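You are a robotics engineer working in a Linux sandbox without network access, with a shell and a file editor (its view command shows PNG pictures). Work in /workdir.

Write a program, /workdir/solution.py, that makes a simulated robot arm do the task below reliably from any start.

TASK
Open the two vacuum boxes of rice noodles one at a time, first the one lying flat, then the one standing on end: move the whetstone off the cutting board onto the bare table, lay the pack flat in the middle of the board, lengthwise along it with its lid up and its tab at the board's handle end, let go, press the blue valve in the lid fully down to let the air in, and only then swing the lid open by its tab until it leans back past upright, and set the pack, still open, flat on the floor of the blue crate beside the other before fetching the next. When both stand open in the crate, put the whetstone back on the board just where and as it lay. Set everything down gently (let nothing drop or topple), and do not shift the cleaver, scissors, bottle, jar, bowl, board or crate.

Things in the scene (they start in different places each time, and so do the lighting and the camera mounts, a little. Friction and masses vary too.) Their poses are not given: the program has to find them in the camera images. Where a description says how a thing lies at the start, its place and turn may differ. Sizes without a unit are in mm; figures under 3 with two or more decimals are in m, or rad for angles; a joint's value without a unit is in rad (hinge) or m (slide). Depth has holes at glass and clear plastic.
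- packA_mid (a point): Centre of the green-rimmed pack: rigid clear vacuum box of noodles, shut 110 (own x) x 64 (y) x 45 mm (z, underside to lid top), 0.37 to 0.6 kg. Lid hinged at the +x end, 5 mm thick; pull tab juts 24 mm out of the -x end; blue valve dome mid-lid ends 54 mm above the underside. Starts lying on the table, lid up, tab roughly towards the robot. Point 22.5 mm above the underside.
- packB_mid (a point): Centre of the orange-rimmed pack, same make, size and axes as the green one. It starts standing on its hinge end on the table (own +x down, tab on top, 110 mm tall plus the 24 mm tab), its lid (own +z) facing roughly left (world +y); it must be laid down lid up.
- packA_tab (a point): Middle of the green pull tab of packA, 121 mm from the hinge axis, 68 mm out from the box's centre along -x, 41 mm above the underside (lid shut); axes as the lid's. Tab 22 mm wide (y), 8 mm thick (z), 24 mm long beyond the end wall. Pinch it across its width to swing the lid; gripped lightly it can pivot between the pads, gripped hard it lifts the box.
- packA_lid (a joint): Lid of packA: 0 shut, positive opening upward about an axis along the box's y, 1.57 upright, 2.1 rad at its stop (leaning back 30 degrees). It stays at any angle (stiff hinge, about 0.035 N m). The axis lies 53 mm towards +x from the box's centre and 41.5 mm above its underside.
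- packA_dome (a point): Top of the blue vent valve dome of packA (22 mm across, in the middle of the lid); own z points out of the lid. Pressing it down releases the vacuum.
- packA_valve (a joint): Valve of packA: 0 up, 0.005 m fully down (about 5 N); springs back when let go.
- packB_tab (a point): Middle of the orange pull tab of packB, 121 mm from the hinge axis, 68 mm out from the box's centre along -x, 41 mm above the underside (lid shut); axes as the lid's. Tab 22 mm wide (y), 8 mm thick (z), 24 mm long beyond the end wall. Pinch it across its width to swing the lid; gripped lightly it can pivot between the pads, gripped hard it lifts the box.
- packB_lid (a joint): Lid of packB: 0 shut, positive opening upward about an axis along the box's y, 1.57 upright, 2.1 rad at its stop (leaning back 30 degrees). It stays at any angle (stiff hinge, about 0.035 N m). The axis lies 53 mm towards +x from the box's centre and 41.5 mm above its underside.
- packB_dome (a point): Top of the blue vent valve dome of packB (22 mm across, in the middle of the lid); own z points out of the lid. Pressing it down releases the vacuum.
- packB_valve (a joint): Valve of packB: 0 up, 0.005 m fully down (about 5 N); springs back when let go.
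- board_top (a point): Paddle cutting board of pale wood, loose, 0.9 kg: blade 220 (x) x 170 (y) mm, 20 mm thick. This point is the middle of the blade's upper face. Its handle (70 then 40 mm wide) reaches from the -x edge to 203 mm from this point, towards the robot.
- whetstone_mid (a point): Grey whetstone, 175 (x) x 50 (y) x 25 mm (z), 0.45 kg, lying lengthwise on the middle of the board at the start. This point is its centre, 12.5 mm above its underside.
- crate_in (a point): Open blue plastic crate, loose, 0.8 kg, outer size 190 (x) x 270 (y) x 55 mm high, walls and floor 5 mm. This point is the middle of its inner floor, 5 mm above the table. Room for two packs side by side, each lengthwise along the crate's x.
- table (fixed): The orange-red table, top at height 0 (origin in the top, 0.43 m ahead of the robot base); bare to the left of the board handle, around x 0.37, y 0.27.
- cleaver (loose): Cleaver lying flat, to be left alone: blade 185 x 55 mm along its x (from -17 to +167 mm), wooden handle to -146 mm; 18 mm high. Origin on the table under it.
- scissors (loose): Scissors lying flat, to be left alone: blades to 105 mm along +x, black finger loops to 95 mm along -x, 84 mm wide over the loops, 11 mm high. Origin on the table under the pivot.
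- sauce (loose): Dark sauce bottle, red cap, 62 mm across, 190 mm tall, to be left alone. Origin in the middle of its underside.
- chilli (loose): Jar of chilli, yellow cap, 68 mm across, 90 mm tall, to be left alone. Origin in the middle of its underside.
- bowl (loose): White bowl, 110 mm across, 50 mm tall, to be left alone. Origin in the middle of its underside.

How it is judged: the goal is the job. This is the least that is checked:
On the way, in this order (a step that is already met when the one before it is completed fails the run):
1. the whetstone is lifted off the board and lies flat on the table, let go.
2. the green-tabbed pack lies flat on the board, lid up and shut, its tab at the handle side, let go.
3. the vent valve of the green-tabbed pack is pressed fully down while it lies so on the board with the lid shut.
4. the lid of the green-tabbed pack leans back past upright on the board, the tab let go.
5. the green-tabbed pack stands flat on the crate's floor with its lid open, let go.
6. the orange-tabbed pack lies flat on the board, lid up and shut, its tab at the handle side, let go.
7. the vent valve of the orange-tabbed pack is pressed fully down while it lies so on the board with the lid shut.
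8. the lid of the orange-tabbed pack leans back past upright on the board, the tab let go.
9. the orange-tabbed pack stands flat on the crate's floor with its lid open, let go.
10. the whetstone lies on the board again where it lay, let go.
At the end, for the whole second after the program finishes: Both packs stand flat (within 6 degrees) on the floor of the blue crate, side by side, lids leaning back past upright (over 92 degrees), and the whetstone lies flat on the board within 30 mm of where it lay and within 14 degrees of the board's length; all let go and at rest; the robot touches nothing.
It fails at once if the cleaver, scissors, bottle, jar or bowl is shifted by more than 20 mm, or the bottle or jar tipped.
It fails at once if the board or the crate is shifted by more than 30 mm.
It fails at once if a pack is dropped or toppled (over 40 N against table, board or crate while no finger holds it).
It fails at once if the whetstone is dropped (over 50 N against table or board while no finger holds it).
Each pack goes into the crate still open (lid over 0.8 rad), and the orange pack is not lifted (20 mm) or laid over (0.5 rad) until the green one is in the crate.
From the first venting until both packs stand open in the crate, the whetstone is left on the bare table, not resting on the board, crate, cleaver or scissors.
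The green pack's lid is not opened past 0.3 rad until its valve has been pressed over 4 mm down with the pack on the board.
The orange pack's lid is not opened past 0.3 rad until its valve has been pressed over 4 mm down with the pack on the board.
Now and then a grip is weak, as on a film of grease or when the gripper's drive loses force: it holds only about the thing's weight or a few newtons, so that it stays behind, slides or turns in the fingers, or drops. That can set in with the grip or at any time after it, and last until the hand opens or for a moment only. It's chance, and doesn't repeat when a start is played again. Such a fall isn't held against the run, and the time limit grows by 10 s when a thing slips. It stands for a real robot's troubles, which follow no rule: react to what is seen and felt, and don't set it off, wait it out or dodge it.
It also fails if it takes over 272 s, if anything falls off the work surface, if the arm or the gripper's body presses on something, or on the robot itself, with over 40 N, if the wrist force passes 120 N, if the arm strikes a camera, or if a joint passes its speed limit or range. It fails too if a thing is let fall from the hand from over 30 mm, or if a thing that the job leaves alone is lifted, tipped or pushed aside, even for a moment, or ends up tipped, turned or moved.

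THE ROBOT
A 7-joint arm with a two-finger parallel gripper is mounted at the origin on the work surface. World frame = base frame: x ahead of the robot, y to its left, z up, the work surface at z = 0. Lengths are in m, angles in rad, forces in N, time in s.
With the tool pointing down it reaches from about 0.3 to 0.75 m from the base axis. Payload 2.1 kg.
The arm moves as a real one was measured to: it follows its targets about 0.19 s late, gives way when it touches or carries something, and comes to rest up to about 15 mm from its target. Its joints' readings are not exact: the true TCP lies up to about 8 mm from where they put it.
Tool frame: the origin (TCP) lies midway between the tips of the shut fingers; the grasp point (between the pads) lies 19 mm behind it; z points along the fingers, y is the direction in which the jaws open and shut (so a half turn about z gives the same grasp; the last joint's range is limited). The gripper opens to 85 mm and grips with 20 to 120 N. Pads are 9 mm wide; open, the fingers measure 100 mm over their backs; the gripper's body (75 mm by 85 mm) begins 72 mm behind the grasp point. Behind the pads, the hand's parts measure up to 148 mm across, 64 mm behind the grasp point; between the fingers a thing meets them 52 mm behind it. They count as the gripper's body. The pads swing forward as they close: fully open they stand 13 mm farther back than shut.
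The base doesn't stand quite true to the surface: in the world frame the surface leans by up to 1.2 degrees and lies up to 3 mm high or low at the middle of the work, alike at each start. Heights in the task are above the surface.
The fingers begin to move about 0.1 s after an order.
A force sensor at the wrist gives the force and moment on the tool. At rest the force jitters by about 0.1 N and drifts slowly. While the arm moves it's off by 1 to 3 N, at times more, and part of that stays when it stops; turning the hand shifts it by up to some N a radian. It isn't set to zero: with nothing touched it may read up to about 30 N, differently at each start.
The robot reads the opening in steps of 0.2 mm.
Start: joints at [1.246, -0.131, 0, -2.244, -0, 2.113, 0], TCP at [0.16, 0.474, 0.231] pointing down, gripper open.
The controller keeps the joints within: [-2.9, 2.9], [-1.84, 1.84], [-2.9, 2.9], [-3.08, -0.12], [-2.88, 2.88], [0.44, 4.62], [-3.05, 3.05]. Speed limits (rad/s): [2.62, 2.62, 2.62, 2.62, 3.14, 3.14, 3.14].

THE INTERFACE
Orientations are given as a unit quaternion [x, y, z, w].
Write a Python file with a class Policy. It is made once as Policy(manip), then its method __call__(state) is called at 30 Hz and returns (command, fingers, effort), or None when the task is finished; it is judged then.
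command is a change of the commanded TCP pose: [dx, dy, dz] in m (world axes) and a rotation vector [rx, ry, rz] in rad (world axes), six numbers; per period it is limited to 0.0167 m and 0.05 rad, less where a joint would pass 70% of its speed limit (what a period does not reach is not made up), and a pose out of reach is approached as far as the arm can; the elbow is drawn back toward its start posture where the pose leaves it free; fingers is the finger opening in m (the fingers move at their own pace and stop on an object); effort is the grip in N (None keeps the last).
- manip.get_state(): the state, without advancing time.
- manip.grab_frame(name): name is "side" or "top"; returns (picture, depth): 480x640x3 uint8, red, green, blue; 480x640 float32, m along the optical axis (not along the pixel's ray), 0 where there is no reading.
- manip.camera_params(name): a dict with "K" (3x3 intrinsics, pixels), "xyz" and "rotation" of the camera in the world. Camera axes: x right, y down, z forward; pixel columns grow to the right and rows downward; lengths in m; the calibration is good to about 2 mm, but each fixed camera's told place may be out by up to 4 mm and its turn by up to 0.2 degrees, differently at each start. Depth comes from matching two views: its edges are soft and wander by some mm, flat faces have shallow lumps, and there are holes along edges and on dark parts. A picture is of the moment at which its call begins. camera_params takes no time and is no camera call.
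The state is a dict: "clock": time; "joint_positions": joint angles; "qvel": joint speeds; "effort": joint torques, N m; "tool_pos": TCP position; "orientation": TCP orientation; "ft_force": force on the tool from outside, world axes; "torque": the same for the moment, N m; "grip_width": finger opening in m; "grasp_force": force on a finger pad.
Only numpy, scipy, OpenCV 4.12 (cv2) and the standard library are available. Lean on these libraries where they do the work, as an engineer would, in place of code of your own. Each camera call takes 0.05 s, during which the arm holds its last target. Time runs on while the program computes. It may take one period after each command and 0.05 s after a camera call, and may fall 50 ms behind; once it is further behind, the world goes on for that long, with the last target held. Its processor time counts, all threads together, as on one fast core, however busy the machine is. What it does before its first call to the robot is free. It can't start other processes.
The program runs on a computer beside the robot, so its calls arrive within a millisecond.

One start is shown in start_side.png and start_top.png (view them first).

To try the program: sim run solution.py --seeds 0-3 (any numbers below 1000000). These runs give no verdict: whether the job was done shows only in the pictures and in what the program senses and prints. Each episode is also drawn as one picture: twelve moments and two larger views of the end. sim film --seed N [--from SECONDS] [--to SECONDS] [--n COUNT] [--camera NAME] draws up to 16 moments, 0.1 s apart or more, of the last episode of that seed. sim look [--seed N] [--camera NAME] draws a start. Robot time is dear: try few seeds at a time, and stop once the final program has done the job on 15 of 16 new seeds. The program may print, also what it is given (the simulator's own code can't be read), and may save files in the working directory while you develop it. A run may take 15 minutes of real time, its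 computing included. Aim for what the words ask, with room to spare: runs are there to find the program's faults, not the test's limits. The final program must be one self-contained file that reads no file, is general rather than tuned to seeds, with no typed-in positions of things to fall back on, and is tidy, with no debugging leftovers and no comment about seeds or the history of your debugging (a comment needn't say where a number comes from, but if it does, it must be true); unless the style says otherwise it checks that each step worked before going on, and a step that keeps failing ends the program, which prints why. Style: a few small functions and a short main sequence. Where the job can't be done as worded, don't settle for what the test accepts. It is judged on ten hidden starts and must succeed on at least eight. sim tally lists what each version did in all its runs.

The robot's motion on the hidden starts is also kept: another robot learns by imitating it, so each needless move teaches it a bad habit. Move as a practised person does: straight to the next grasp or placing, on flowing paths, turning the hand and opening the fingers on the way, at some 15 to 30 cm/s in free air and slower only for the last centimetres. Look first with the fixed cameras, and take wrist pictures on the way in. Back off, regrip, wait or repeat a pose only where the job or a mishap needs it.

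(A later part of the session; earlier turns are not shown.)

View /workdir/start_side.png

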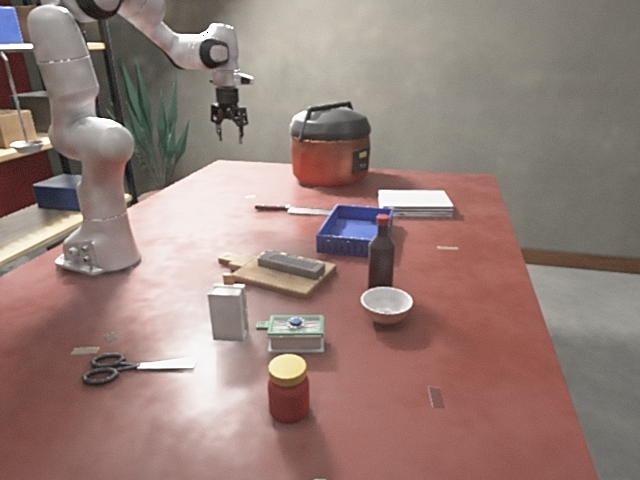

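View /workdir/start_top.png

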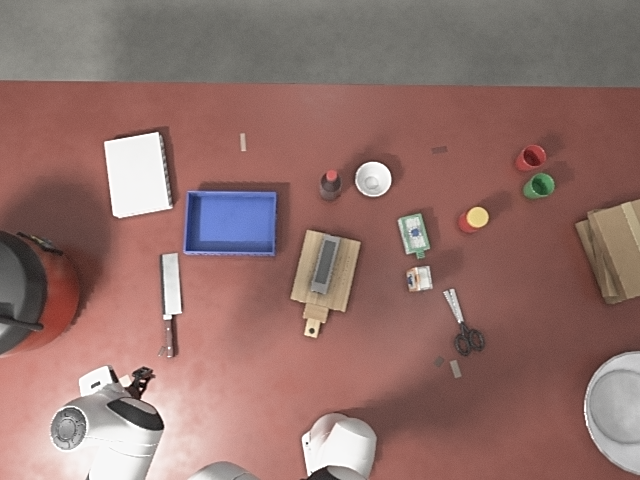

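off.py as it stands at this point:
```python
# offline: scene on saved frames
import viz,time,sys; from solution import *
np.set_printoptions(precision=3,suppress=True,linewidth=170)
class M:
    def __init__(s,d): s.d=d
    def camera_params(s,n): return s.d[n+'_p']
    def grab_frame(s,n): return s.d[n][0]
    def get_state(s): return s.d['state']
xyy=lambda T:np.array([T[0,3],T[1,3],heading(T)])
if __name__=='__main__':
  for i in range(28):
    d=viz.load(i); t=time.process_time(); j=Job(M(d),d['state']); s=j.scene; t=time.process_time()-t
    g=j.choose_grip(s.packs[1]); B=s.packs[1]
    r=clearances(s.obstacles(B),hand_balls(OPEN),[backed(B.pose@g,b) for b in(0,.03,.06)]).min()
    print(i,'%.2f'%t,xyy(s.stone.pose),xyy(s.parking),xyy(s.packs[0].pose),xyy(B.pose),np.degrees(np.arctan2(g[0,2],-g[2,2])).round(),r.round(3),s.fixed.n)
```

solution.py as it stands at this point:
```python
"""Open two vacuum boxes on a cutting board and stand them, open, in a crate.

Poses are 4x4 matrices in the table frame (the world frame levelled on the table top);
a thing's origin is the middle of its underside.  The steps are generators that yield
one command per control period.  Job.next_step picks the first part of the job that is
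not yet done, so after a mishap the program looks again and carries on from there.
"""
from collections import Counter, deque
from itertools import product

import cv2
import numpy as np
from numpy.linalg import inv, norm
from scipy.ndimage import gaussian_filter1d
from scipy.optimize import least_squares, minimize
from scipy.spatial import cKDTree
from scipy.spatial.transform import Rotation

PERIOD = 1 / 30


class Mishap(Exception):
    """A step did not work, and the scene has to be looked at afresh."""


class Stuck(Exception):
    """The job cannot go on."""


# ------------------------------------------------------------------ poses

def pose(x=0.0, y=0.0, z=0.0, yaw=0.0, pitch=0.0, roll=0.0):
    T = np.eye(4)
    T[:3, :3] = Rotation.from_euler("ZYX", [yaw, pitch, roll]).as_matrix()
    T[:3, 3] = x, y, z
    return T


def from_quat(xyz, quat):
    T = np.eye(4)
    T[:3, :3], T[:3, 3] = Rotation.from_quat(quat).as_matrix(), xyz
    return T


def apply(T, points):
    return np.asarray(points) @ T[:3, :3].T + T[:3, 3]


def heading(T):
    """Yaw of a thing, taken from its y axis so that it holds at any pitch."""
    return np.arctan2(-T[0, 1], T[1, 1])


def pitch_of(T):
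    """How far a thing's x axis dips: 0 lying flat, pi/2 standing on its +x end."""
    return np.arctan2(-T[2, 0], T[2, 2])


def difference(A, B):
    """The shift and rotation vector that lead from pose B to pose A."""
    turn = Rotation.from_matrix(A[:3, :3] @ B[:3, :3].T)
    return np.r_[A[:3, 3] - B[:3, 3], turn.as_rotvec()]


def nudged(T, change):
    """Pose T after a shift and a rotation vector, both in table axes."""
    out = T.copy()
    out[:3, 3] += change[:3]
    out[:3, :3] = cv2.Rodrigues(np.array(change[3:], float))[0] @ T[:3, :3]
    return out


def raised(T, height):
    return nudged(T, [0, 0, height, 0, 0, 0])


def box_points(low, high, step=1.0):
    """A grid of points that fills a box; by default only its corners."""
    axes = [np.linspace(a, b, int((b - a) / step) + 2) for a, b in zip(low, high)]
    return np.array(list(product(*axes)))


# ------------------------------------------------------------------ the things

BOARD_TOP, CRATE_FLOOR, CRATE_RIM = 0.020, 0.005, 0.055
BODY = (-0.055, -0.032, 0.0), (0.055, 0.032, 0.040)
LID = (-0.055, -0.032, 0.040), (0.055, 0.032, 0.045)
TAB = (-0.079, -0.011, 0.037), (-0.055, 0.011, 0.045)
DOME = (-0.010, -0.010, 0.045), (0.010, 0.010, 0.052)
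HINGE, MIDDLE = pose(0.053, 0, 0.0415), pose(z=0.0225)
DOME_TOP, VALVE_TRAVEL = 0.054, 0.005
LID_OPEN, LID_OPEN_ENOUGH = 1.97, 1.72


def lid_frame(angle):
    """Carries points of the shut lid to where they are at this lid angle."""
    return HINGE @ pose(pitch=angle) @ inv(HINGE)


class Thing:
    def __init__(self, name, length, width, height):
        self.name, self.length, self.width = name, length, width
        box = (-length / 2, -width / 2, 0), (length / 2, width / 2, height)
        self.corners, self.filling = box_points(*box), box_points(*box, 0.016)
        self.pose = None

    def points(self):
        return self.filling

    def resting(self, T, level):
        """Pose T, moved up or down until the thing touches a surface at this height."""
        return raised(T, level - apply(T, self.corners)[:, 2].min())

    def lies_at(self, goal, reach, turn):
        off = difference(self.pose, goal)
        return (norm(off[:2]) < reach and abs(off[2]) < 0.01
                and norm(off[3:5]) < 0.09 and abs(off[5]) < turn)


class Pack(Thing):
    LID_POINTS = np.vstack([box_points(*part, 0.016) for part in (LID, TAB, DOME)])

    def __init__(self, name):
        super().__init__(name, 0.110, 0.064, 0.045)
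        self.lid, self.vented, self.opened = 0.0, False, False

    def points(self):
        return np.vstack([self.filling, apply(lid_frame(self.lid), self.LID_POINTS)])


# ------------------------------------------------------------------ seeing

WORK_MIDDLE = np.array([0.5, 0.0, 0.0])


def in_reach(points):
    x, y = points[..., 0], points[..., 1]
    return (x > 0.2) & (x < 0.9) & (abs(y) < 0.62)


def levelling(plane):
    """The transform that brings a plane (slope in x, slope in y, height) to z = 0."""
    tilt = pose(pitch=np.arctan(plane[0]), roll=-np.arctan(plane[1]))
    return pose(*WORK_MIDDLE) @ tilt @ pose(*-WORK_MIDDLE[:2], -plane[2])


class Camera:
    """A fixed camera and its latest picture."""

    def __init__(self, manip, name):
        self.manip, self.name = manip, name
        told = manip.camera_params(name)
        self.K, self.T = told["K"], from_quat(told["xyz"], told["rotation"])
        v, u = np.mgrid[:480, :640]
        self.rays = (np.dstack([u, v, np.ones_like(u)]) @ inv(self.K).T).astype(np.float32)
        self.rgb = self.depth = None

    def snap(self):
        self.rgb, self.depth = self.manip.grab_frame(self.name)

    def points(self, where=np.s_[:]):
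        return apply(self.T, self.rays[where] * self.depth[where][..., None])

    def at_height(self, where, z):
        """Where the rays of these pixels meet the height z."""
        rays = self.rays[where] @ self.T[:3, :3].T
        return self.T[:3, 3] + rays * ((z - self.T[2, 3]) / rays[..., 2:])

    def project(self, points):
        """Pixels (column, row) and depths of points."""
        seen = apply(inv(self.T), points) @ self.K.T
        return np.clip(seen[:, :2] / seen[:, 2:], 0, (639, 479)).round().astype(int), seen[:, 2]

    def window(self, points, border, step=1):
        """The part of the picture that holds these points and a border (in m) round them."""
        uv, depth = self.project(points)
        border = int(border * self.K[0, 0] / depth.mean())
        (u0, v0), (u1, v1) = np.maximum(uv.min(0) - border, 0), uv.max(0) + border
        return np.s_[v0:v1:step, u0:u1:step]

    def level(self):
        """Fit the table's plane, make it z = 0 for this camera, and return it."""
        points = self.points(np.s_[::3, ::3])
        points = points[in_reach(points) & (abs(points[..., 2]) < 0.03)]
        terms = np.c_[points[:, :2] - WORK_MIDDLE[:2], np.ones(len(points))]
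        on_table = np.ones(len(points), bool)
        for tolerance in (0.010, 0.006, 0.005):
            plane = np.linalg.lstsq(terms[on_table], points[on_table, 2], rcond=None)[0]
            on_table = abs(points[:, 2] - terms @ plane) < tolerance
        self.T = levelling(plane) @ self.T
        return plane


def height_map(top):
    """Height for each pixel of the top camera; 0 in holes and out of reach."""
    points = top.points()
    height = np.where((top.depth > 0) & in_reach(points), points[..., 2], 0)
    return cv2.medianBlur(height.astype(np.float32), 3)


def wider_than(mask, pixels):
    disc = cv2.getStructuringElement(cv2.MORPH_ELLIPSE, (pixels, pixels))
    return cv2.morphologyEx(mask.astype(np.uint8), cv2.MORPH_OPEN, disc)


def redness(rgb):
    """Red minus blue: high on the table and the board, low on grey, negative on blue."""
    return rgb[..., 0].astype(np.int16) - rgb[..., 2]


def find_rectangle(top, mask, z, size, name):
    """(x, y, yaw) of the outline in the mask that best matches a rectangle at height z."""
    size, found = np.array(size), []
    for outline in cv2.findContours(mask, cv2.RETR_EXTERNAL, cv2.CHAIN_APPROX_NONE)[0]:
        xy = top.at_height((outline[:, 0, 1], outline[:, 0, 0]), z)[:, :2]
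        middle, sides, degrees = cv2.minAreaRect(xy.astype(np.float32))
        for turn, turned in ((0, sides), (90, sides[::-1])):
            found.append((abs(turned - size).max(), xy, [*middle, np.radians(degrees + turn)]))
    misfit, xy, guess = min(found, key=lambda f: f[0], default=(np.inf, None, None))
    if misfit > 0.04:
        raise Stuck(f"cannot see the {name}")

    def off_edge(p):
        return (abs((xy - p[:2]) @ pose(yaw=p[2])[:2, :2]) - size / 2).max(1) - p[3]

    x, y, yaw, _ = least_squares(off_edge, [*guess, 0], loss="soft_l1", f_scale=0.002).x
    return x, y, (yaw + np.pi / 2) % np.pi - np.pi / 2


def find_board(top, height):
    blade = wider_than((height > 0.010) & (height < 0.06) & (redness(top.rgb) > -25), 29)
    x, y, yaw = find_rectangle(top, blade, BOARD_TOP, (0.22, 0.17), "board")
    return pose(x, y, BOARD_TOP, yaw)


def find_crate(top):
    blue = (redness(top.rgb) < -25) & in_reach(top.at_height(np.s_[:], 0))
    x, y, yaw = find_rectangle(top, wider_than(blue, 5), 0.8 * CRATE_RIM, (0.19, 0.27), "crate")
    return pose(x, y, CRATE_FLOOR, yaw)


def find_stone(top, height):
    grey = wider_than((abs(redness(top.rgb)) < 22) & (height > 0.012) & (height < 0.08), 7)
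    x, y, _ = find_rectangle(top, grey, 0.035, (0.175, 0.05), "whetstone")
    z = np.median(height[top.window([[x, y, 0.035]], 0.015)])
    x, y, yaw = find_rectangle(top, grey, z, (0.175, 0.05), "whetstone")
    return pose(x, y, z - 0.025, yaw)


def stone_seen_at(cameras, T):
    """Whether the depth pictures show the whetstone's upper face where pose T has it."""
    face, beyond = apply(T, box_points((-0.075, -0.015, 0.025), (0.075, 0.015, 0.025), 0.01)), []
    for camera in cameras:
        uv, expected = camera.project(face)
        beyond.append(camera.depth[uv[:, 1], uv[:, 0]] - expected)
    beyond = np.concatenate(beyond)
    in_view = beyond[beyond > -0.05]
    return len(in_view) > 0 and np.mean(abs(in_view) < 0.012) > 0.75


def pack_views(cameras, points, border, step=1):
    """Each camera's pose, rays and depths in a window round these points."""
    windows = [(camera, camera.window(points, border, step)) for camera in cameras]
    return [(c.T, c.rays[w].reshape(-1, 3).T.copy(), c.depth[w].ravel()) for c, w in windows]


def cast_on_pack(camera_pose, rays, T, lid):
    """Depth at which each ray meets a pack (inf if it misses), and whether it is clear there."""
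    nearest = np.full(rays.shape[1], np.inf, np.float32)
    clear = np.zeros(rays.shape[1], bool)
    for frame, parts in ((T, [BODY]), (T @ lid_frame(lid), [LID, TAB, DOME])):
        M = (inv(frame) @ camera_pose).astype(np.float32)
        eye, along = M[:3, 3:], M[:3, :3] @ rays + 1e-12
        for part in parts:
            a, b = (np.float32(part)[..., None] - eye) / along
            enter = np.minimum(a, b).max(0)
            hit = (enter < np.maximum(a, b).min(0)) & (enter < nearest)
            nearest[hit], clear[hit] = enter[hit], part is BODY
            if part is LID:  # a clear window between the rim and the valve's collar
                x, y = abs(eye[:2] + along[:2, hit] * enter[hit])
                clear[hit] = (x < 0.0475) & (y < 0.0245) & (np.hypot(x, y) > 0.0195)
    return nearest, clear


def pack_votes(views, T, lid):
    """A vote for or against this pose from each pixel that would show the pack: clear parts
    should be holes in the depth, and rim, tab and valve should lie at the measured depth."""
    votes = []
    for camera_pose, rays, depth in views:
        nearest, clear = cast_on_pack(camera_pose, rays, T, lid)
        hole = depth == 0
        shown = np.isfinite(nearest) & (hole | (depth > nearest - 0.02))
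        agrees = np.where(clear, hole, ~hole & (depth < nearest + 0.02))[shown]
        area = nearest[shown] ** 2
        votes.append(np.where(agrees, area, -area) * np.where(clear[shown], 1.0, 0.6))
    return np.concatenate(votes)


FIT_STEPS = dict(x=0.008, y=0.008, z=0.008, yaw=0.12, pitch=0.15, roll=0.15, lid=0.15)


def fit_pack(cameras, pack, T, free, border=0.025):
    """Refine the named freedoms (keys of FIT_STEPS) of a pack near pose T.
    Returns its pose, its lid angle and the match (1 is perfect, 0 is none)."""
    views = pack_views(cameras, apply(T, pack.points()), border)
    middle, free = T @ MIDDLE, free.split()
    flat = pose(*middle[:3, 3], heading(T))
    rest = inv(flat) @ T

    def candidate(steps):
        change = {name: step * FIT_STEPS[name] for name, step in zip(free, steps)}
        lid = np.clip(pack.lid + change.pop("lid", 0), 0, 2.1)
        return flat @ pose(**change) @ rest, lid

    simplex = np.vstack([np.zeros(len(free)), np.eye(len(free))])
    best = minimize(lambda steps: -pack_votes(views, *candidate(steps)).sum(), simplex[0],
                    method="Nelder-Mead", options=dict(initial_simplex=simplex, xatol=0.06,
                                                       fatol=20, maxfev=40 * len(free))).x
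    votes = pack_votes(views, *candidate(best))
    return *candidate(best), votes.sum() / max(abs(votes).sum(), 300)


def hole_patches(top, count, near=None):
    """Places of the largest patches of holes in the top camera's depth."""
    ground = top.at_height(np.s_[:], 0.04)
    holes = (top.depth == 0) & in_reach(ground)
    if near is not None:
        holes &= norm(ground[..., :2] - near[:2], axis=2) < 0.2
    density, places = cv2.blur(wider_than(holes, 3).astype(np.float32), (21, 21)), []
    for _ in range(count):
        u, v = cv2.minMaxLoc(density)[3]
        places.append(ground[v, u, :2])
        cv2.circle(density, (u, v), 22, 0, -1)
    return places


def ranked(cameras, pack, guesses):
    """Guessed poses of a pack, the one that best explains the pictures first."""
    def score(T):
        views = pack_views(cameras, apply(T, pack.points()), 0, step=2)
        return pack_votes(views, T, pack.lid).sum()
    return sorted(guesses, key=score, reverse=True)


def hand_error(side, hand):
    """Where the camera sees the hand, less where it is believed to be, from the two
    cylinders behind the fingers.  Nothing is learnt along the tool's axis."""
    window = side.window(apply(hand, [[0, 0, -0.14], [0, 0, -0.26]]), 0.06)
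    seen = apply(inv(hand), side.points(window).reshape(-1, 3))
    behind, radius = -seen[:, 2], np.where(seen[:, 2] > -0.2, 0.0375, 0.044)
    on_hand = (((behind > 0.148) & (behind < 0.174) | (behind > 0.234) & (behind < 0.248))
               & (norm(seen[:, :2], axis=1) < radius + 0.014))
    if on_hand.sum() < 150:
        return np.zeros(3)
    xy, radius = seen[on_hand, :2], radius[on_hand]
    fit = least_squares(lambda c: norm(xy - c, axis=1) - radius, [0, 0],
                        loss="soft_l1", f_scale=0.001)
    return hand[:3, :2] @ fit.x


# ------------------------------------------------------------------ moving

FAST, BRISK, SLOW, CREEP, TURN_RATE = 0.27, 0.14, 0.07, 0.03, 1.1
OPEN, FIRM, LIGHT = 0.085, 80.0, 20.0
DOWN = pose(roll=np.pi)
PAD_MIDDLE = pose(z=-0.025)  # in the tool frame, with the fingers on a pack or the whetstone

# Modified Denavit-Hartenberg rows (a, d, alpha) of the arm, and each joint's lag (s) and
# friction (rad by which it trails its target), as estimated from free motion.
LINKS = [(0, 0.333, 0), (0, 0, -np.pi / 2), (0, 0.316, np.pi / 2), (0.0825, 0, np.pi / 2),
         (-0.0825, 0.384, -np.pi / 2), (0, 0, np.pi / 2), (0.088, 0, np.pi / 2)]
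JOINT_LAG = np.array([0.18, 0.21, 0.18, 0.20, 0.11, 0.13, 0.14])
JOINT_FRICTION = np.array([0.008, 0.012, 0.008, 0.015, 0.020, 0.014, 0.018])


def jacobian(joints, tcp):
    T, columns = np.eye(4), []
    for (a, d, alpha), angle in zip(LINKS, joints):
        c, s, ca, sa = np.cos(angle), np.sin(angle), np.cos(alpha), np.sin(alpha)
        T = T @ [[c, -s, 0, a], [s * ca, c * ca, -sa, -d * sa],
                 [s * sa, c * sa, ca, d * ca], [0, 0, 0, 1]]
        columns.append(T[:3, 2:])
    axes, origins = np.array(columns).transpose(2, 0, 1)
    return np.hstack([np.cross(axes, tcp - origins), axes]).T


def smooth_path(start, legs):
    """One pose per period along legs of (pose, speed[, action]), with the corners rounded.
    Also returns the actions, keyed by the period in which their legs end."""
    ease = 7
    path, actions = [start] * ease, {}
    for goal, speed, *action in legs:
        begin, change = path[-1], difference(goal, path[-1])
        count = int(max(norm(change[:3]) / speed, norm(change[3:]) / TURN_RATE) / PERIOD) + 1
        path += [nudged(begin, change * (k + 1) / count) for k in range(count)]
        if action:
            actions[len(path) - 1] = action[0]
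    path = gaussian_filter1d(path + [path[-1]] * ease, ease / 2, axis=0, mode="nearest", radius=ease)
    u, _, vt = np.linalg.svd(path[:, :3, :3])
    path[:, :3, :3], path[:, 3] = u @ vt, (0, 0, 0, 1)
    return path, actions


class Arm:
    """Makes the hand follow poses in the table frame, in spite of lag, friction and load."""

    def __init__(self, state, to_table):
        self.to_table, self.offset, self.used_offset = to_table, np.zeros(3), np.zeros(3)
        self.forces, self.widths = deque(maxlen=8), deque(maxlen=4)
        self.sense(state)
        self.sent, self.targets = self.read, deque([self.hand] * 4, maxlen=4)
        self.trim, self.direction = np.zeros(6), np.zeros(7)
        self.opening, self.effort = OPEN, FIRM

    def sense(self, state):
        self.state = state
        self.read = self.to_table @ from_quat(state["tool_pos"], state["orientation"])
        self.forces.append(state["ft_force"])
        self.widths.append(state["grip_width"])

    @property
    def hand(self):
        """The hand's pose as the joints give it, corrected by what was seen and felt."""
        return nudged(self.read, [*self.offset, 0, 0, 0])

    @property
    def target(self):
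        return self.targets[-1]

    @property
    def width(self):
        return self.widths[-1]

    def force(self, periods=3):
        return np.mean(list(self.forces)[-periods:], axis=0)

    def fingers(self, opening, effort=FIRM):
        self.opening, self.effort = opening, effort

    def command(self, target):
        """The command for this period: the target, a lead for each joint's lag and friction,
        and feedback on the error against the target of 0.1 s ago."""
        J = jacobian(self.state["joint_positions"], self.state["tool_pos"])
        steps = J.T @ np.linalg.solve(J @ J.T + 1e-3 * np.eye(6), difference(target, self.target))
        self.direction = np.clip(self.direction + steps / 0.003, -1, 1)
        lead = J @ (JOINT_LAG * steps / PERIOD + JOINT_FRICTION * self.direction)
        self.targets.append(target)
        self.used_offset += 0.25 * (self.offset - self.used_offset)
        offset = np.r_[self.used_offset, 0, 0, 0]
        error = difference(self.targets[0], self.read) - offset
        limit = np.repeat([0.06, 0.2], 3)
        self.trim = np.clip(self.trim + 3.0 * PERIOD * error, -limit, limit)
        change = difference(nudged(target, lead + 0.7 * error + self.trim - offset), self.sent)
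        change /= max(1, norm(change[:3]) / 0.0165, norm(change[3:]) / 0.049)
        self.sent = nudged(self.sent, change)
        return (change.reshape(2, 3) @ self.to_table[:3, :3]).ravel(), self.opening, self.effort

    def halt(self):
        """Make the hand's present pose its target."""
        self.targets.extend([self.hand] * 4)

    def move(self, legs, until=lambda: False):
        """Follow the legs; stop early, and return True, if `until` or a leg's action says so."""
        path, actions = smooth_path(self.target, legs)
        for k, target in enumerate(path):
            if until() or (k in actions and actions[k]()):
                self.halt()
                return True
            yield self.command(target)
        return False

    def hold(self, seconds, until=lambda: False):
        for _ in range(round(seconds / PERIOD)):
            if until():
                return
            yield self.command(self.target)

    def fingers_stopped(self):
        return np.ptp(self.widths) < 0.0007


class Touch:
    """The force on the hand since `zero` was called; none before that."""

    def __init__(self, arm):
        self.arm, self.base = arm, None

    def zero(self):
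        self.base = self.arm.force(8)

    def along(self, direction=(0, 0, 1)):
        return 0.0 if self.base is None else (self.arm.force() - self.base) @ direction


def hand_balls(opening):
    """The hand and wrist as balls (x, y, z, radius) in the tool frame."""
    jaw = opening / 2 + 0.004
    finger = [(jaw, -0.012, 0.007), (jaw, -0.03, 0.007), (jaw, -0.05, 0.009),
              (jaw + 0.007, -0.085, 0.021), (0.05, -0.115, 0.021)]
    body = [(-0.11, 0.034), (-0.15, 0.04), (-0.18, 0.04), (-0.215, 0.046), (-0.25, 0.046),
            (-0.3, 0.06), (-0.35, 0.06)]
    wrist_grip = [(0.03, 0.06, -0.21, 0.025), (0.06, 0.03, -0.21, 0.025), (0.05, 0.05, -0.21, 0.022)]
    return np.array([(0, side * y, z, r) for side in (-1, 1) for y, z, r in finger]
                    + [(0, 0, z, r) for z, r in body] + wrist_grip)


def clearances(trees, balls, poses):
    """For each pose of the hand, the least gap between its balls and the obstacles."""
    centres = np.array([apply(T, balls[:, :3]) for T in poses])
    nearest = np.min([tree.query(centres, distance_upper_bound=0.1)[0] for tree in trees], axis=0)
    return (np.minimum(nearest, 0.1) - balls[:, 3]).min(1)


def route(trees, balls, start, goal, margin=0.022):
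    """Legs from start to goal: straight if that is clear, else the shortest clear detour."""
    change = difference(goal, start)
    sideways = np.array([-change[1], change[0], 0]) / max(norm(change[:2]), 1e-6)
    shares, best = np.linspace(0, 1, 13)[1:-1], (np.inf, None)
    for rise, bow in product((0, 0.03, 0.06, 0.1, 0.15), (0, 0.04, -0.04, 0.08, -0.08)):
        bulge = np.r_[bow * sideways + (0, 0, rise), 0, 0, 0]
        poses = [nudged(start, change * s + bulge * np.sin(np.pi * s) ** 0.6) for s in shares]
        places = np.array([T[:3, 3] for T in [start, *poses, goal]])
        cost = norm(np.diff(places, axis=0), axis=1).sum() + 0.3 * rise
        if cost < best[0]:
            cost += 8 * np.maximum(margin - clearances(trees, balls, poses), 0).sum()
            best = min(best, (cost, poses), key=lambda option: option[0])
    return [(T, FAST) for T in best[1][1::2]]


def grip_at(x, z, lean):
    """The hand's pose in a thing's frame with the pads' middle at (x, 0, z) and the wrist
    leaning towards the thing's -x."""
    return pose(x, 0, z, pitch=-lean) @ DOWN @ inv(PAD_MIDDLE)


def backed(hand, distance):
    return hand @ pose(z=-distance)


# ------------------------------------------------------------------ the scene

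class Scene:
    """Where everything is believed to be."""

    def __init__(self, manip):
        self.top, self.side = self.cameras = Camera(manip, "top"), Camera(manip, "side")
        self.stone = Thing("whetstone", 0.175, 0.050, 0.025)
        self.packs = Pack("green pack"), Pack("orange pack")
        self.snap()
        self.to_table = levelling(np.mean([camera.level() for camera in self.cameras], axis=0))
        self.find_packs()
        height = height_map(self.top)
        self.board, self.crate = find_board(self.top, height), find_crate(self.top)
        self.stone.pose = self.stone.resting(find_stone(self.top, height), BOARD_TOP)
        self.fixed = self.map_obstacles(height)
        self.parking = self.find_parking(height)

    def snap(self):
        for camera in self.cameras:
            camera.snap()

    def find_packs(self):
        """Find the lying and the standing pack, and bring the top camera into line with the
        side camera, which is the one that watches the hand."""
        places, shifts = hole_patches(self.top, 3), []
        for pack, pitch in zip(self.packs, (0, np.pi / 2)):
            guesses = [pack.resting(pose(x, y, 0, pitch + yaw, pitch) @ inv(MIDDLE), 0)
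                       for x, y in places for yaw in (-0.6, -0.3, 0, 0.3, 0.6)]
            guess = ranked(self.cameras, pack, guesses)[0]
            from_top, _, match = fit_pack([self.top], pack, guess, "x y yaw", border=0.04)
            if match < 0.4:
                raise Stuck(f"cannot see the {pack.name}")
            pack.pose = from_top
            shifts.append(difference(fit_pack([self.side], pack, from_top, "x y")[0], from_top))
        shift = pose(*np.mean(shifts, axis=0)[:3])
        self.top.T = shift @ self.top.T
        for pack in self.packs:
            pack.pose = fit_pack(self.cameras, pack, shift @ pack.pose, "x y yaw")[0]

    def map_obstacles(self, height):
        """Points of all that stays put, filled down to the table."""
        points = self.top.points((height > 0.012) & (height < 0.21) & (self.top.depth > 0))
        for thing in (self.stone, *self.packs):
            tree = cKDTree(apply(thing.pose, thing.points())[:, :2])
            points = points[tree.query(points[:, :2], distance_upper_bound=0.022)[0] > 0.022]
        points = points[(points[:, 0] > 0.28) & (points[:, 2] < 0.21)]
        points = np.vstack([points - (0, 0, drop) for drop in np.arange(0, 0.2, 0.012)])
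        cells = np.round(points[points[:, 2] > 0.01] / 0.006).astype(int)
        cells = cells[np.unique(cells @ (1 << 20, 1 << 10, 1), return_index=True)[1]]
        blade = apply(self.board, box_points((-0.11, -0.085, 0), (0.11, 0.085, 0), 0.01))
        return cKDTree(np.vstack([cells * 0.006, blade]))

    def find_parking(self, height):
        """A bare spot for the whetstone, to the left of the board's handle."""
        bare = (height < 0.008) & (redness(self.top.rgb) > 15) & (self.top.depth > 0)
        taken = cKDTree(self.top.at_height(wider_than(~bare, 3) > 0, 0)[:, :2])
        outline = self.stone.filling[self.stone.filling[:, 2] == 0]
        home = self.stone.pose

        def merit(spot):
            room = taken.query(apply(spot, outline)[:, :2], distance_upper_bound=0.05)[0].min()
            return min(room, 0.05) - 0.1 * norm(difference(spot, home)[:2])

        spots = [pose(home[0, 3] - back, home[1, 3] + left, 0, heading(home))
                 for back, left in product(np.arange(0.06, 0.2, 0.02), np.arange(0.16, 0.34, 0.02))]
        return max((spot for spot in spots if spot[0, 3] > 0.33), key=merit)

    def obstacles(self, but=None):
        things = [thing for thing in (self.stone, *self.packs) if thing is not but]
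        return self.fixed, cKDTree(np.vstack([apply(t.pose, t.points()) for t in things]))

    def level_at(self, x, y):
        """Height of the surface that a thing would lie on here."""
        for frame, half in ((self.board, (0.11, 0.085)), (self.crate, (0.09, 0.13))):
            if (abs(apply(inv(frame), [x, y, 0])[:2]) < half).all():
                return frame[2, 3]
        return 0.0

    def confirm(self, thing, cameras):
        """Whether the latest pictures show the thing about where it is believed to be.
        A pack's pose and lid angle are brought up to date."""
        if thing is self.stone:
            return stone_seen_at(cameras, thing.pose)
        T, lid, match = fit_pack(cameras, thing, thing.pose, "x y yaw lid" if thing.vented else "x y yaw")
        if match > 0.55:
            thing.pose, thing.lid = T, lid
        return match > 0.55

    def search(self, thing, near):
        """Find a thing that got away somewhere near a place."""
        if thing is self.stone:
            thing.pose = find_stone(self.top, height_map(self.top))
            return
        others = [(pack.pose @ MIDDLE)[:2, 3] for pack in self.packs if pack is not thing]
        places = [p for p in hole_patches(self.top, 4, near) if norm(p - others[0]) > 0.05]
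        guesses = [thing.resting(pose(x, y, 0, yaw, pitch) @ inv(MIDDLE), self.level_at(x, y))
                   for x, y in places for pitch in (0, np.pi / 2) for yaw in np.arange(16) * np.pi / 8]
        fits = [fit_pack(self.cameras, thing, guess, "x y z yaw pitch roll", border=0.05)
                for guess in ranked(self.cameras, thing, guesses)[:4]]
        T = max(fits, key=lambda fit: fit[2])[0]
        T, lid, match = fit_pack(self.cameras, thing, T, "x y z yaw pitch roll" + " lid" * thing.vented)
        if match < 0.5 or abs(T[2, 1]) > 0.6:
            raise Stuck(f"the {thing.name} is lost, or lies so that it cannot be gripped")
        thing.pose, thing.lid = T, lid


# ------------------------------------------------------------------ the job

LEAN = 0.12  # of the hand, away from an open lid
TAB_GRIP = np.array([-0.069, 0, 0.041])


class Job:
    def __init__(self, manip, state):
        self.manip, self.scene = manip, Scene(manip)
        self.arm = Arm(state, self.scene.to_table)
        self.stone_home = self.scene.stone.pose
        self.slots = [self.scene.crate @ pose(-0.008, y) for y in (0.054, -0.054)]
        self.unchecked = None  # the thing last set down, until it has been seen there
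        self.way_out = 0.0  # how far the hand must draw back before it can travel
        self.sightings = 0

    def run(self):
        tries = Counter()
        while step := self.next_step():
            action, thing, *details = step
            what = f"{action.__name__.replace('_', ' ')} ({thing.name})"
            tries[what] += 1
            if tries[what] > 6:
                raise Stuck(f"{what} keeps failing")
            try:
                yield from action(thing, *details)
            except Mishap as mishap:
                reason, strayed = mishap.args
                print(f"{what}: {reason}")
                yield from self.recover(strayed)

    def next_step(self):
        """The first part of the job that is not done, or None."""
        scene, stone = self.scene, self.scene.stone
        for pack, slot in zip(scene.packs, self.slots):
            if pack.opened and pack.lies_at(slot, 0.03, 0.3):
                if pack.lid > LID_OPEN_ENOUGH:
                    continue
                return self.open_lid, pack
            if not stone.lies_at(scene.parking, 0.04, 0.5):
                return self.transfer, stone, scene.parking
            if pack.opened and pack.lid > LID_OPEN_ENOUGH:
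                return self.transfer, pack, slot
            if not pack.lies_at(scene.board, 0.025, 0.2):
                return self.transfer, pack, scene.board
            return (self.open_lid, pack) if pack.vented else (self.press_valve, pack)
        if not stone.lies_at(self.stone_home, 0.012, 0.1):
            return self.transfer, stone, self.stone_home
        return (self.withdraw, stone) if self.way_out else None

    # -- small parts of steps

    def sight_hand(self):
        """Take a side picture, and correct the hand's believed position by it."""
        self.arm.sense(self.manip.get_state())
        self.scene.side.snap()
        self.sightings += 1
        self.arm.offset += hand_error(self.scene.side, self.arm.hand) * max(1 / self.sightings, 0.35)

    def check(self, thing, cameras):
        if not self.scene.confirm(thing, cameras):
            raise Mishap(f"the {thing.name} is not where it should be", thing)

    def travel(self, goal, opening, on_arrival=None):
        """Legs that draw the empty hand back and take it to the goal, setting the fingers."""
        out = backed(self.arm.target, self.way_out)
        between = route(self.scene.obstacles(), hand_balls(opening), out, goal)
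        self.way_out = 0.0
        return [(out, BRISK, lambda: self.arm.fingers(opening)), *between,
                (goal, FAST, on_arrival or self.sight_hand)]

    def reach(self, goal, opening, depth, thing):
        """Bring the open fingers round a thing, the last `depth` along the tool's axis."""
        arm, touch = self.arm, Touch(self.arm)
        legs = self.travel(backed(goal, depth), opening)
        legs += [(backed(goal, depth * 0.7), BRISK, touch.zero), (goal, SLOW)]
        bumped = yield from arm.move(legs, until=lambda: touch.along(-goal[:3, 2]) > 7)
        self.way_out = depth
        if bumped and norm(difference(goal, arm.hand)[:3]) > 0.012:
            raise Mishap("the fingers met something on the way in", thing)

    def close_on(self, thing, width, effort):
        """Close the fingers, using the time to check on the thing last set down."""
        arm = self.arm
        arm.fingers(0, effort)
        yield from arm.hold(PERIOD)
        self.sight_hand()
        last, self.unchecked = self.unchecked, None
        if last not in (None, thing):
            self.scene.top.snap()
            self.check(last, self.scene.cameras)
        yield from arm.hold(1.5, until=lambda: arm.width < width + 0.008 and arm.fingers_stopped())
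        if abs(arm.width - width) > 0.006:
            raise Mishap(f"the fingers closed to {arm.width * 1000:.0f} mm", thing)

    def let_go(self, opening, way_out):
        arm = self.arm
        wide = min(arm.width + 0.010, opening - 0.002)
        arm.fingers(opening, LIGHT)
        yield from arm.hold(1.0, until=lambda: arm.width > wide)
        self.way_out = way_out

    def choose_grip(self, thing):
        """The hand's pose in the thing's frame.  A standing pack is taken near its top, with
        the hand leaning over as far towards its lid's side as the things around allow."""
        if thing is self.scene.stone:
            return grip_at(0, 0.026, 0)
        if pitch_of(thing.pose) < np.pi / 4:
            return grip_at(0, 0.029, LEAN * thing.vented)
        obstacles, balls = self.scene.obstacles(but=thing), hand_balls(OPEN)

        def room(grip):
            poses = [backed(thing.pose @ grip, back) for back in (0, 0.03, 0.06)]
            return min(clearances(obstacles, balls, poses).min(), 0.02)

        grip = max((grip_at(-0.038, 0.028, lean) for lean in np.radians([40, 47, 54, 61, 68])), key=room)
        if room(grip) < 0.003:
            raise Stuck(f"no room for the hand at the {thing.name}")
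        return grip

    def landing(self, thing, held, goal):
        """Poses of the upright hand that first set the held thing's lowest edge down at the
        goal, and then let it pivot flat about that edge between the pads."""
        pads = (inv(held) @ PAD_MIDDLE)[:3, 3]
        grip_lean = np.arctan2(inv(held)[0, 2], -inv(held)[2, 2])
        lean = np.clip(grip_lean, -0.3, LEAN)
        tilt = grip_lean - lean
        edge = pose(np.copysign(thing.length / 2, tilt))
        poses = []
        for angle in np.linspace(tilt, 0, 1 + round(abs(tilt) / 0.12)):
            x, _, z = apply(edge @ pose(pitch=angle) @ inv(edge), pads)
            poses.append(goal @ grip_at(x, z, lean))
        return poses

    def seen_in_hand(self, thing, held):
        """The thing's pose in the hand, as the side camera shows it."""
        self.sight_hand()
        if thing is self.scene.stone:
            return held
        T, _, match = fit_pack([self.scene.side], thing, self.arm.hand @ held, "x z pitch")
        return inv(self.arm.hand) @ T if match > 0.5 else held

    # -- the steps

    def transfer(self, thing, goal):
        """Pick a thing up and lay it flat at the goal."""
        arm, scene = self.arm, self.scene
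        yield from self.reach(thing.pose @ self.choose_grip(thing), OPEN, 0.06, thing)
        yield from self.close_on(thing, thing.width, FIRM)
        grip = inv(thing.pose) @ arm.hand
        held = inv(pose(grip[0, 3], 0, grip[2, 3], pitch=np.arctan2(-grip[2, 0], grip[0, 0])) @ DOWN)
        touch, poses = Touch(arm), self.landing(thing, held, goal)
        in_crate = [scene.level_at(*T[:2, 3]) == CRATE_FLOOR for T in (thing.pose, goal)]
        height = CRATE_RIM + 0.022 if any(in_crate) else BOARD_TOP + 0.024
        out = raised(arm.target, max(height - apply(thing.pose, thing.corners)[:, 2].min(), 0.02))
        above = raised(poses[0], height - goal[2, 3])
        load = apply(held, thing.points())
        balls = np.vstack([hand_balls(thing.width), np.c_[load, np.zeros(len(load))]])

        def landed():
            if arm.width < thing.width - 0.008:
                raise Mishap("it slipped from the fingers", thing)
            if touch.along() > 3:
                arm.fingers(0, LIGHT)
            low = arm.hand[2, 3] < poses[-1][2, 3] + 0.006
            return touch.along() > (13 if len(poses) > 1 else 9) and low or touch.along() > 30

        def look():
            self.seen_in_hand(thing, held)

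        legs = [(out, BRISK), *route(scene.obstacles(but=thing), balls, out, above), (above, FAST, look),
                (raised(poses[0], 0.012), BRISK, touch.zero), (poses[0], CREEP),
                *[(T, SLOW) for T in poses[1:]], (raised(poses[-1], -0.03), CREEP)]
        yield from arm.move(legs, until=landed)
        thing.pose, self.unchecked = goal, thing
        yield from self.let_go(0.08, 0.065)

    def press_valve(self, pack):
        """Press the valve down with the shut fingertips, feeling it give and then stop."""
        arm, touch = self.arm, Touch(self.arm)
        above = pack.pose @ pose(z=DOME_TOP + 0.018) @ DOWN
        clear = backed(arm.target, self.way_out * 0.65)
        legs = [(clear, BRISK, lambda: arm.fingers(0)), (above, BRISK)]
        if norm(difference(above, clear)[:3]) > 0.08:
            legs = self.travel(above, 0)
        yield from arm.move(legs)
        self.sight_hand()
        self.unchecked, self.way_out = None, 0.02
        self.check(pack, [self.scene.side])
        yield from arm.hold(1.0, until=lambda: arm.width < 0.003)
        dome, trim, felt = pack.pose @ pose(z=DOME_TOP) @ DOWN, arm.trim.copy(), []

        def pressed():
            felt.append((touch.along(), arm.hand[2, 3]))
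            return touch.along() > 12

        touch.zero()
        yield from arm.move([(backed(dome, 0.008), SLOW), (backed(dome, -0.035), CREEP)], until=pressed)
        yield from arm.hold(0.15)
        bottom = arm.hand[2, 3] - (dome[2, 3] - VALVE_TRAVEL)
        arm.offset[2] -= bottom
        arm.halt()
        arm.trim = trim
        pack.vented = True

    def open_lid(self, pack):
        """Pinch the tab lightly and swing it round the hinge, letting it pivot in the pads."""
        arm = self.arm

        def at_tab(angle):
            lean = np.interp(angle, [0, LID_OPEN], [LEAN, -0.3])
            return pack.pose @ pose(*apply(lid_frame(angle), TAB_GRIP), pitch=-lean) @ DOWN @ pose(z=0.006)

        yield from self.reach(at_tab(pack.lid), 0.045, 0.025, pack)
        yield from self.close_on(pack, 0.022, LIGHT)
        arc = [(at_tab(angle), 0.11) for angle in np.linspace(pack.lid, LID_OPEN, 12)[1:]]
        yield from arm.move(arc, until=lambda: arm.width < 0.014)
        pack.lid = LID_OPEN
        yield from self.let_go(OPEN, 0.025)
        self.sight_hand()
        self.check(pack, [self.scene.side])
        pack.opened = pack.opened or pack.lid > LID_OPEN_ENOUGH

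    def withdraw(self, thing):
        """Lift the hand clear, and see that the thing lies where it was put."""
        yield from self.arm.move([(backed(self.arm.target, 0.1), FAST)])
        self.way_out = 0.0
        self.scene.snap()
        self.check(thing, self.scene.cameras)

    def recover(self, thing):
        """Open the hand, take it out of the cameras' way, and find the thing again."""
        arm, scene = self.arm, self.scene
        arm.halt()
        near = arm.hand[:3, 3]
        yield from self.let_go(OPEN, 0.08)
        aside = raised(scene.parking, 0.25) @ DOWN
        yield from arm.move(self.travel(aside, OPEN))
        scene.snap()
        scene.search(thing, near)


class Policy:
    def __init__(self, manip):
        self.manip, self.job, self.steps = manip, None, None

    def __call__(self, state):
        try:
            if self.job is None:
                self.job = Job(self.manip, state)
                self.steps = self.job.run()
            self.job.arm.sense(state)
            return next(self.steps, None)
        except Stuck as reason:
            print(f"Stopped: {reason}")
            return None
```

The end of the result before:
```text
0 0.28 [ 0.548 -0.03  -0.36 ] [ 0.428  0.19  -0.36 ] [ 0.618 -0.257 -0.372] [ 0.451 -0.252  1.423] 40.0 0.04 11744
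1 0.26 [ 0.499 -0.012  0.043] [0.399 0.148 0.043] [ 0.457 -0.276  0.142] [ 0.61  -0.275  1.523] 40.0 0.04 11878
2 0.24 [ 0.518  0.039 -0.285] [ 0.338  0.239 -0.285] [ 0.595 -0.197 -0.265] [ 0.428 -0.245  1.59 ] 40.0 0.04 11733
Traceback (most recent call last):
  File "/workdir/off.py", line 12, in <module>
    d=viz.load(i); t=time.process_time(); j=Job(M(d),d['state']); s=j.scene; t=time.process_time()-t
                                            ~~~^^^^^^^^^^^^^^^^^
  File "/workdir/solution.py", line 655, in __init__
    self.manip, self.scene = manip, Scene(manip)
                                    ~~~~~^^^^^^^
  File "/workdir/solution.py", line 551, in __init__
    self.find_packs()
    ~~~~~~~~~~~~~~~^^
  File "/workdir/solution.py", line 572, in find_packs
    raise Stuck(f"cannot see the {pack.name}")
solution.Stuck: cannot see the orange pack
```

```bash
cd /workdir; wc -l solution.py; sed -i 's/np.arange(0.16, 0.34, 0.02)/np.arange(0.2, 0.34, 0.02)/' solution.py; cat > t10.py <<'E'
import solution as S, viz; from off import *
f=S.fit_pack; o=[]
def fit(c,p,T,free,**k):
    r=f(c,p,T,free,**k); o.append((xyy(r[0]),round(r[2],2))); return (*r[:2],1)
S.fit_pack=fit
for i in range(28):
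    d=viz.load(i); o.clear(); j=Job(M(d),d['state']); s=j.scene; B=s.packs[1]; g=j.choose_grip(B)
    r=clearances(s.obstacles(B),hand_balls(OPEN),[backed(B.pose@g,b) for b in(0,.03,.06)]).min()
    print(i,[float(x[1]) for x in o],o[2][0],o[5][0],xyy(s.stone.pose),xyy(s.parking),np.degrees(np.arctan2(g[0,2],-g[2,2])).round(),r.round(3))
E
OMP_NUM_THREADS=1 python3 t10.py
```

```text
902 solution.py
0 [0.77, 0.73, 0.78, 0.85, 0.74, 0.82] [ 0.456 -0.254  1.409] [ 0.451 -0.252  1.423] [ 0.548 -0.03  -0.36 ] [ 0.428  0.19  -0.36 ] 40.0 0.04
1 [0.82, 0.74, 0.85, 0.88, 0.78, 0.86] [ 0.605 -0.266  1.523] [ 0.61  -0.275  1.523] [ 0.499 -0.012  0.043] [0.399 0.188 0.043] 40.0 0.04
2 [0.81, 0.77, 0.8, 0.87, 0.79, 0.84] [ 0.433 -0.253  1.595] [ 0.428 -0.245  1.59 ] [ 0.518  0.039 -0.285] [ 0.338  0.239 -0.285] 40.0 0.04
3 [0.83, 0.75, 0.1, 0.76, 0.53, 0.52] [ 0.544 -0.356  0.963] [ 0.537 -0.338  1.024] [ 0.451 -0.049 -0.283] [ 0.391  0.151 -0.283] 40.0 0.04
4 [0.75, 0.73, 0.81, 0.88, 0.72, 0.85] [ 0.615 -0.24   1.426] [ 0.617 -0.239  1.428] [ 0.509  0.003 -0.297] [ 0.369  0.223 -0.297] 47.0 0.038
5 [0.81, 0.72, 0.78, 0.92, 0.76, 0.89] [ 0.509 -0.242  1.867] [ 0.509 -0.238  1.884] [ 0.517  0.043 -0.281] [ 0.377  0.263 -0.281] 40.0 0.04
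6 [0.79, 0.7, 0.86, 0.93, 0.74, 0.9] [ 0.537 -0.309  1.873] [ 0.539 -0.303  1.873] [ 0.516  0.    -0.214] [ 0.336  0.2   -0.214] 40.0 0.04
7 [0.87, 0.77, 0.78, 0.88, 0.8, 0.85] [ 0.465 -0.285  1.643] [ 0.462 -0.282  1.643] [ 0.49  -0.017 -0.282] [ 0.35   0.203 -0.282] 40.0 0.04
8 [0.81, 0.73, 0.84, 0.82, 0.74, 0.82] [ 0.45  -0.253  1.328] [ 0.449 -0.254  1.328] [ 0.467  0.021 -0.024] [ 0.347  0.221 -0.024] 40.0 0.04
9 [0.81, 0.74, 0.87, 0.89, 0.77, 0.88] [ 0.498 -0.32   1.791] [ 0.489 -0.316  1.793] [0.497 0.014 0.14 ] [0.337 0.214 0.14 ] 40.0 0.04
10 [0.78, 0.75, 0.82, 0.93, 0.76, 0.91] [ 0.676 -0.254  1.898] [ 0.673 -0.248  1.878] [ 0.525  0.005 -0.163] [ 0.345  0.265 -0.163] 40.0 0.04
11 [0.74, 0.73, 0.54, 0.84, 0.69, 0.85] [ 0.595 -0.307  1.443] [ 0.603 -0.302  1.62 ] [ 0.49   0.021 -0.377] [ 0.33   0.221 -0.377] 40.0 0.04
12 [0.76, 0.73, 0.88, 0.92, 0.75, 0.91] [ 0.696 -0.19   1.635] [ 0.69  -0.188  1.635] [ 0.489 -0.026 -0.432] [ 0.349  0.214 -0.432] 54.0 0.034
13 [0.75, 0.74, 0.83, 0.9, 0.74, 0.87] [ 0.689 -0.225  1.495] [ 0.684 -0.223  1.49 ] [ 0.527 -0.017 -0.32 ] [ 0.367  0.183 -0.32 ] 61.0 0.038
14 [0.81, 0.76, 0.83, 0.92, 0.78, 0.89] [ 0.688 -0.202  1.553] [ 0.689 -0.202  1.559] [0.523 0.027 0.115] [0.343 0.227 0.115] 54.0 0.021
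15 [0.77, 0.72, 0.89, 0.91, 0.74, 0.92] [ 0.696 -0.225  1.943] [ 0.696 -0.224  1.915] [ 0.523  0.019 -0.331] [ 0.343  0.359 -0.331] 54.0 0.033
16 [0.75, 0.72, 0.88, 0.89, 0.68, 0.9] [ 0.588 -0.273  1.864] [ 0.591 -0.274  1.875] [0.483 0.013 0.041] [0.403 0.213 0.041] 40.0 0.04
17 [0.83, 0.71, 0.91, 0.86, 0.77, 0.87] [ 0.652 -0.17   1.298] [ 0.656 -0.176  1.305] [ 0.482 -0.03  -0.223] [ 0.342  0.31  -0.223] 61.0 0.03
18 [0.8, 0.78, 0.86, 0.86, 0.79, 0.86] [ 0.647 -0.25   1.281] [ 0.644 -0.247  1.277] [ 0.51   0.019 -0.194] [ 0.37   0.219 -0.194] 47.0 0.039
19 [0.79, 0.76, 0.84, 0.9, 0.78, 0.88] [ 0.664 -0.274  1.504] [ 0.661 -0.275  1.505] [ 0.47  -0.027 -0.382] [ 0.33   0.193 -0.382] 40.0 0.04
20 [0.8, 0.76, 0.82, 0.88, 0.78, 0.86] [ 0.458 -0.306  1.68 ] [ 0.46  -0.306  1.68 ] [ 0.513 -0.057 -0.065] [ 0.353  0.143 -0.065] 40.0 0.04
21 [0.74, 0.74, 0.87, 0.86, 0.74, 0.86] [ 0.675 -0.253  1.328] [ 0.671 -0.257  1.327] [ 0.511 -0.069 -0.151] [ 0.391  0.151 -0.151] 47.0 0.026
22 [0.79, 0.78, 0.48, 0.7, 0.69, 0.83] [ 0.698 -0.195  1.323] [ 0.704 -0.187  1.904] [ 0.502 -0.034 -0.022] [ 0.362  0.166 -0.022] 61.0 0.02
23 [0.78, 0.74, 0.9, 0.88, 0.76, 0.89] [ 0.671 -0.241  1.425] [ 0.668 -0.24   1.429] [ 0.521 -0.034 -0.378] [ 0.341  0.166 -0.378] 47.0 0.04
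24 [0.78, 0.7, 0.83, 0.86, 0.76, 0.85] [ 0.518 -0.3    1.604] [ 0.521 -0.309  1.604] [ 0.503 -0.031 -0.148] [ 0.403  0.169 -0.148] 40.0 0.04
25 [0.75, 0.74, 0.82, 0.85, 0.72, 0.84] [ 0.423 -0.313  1.438] [ 0.425 -0.307  1.438] [ 0.451 -0.07  -0.136] [ 0.371  0.13  -0.136] 40.0 0.04
26 [0.76, 0.74, 0.85, 0.88, 0.75, 0.85] [ 0.636 -0.201  1.342] [ 0.641 -0.202  1.342] [0.497 0.047 0.082] [0.377 0.247 0.082] 54.0 0.04
27 [0.79, 0.74, 0.81, 0.89, 0.76, 0.86] [ 0.682 -0.172  1.446] [ 0.676 -0.165  1.448] [ 0.527 -0.024 -0.323] [ 0.387  0.176 -0.323] 54.0 0.033
```

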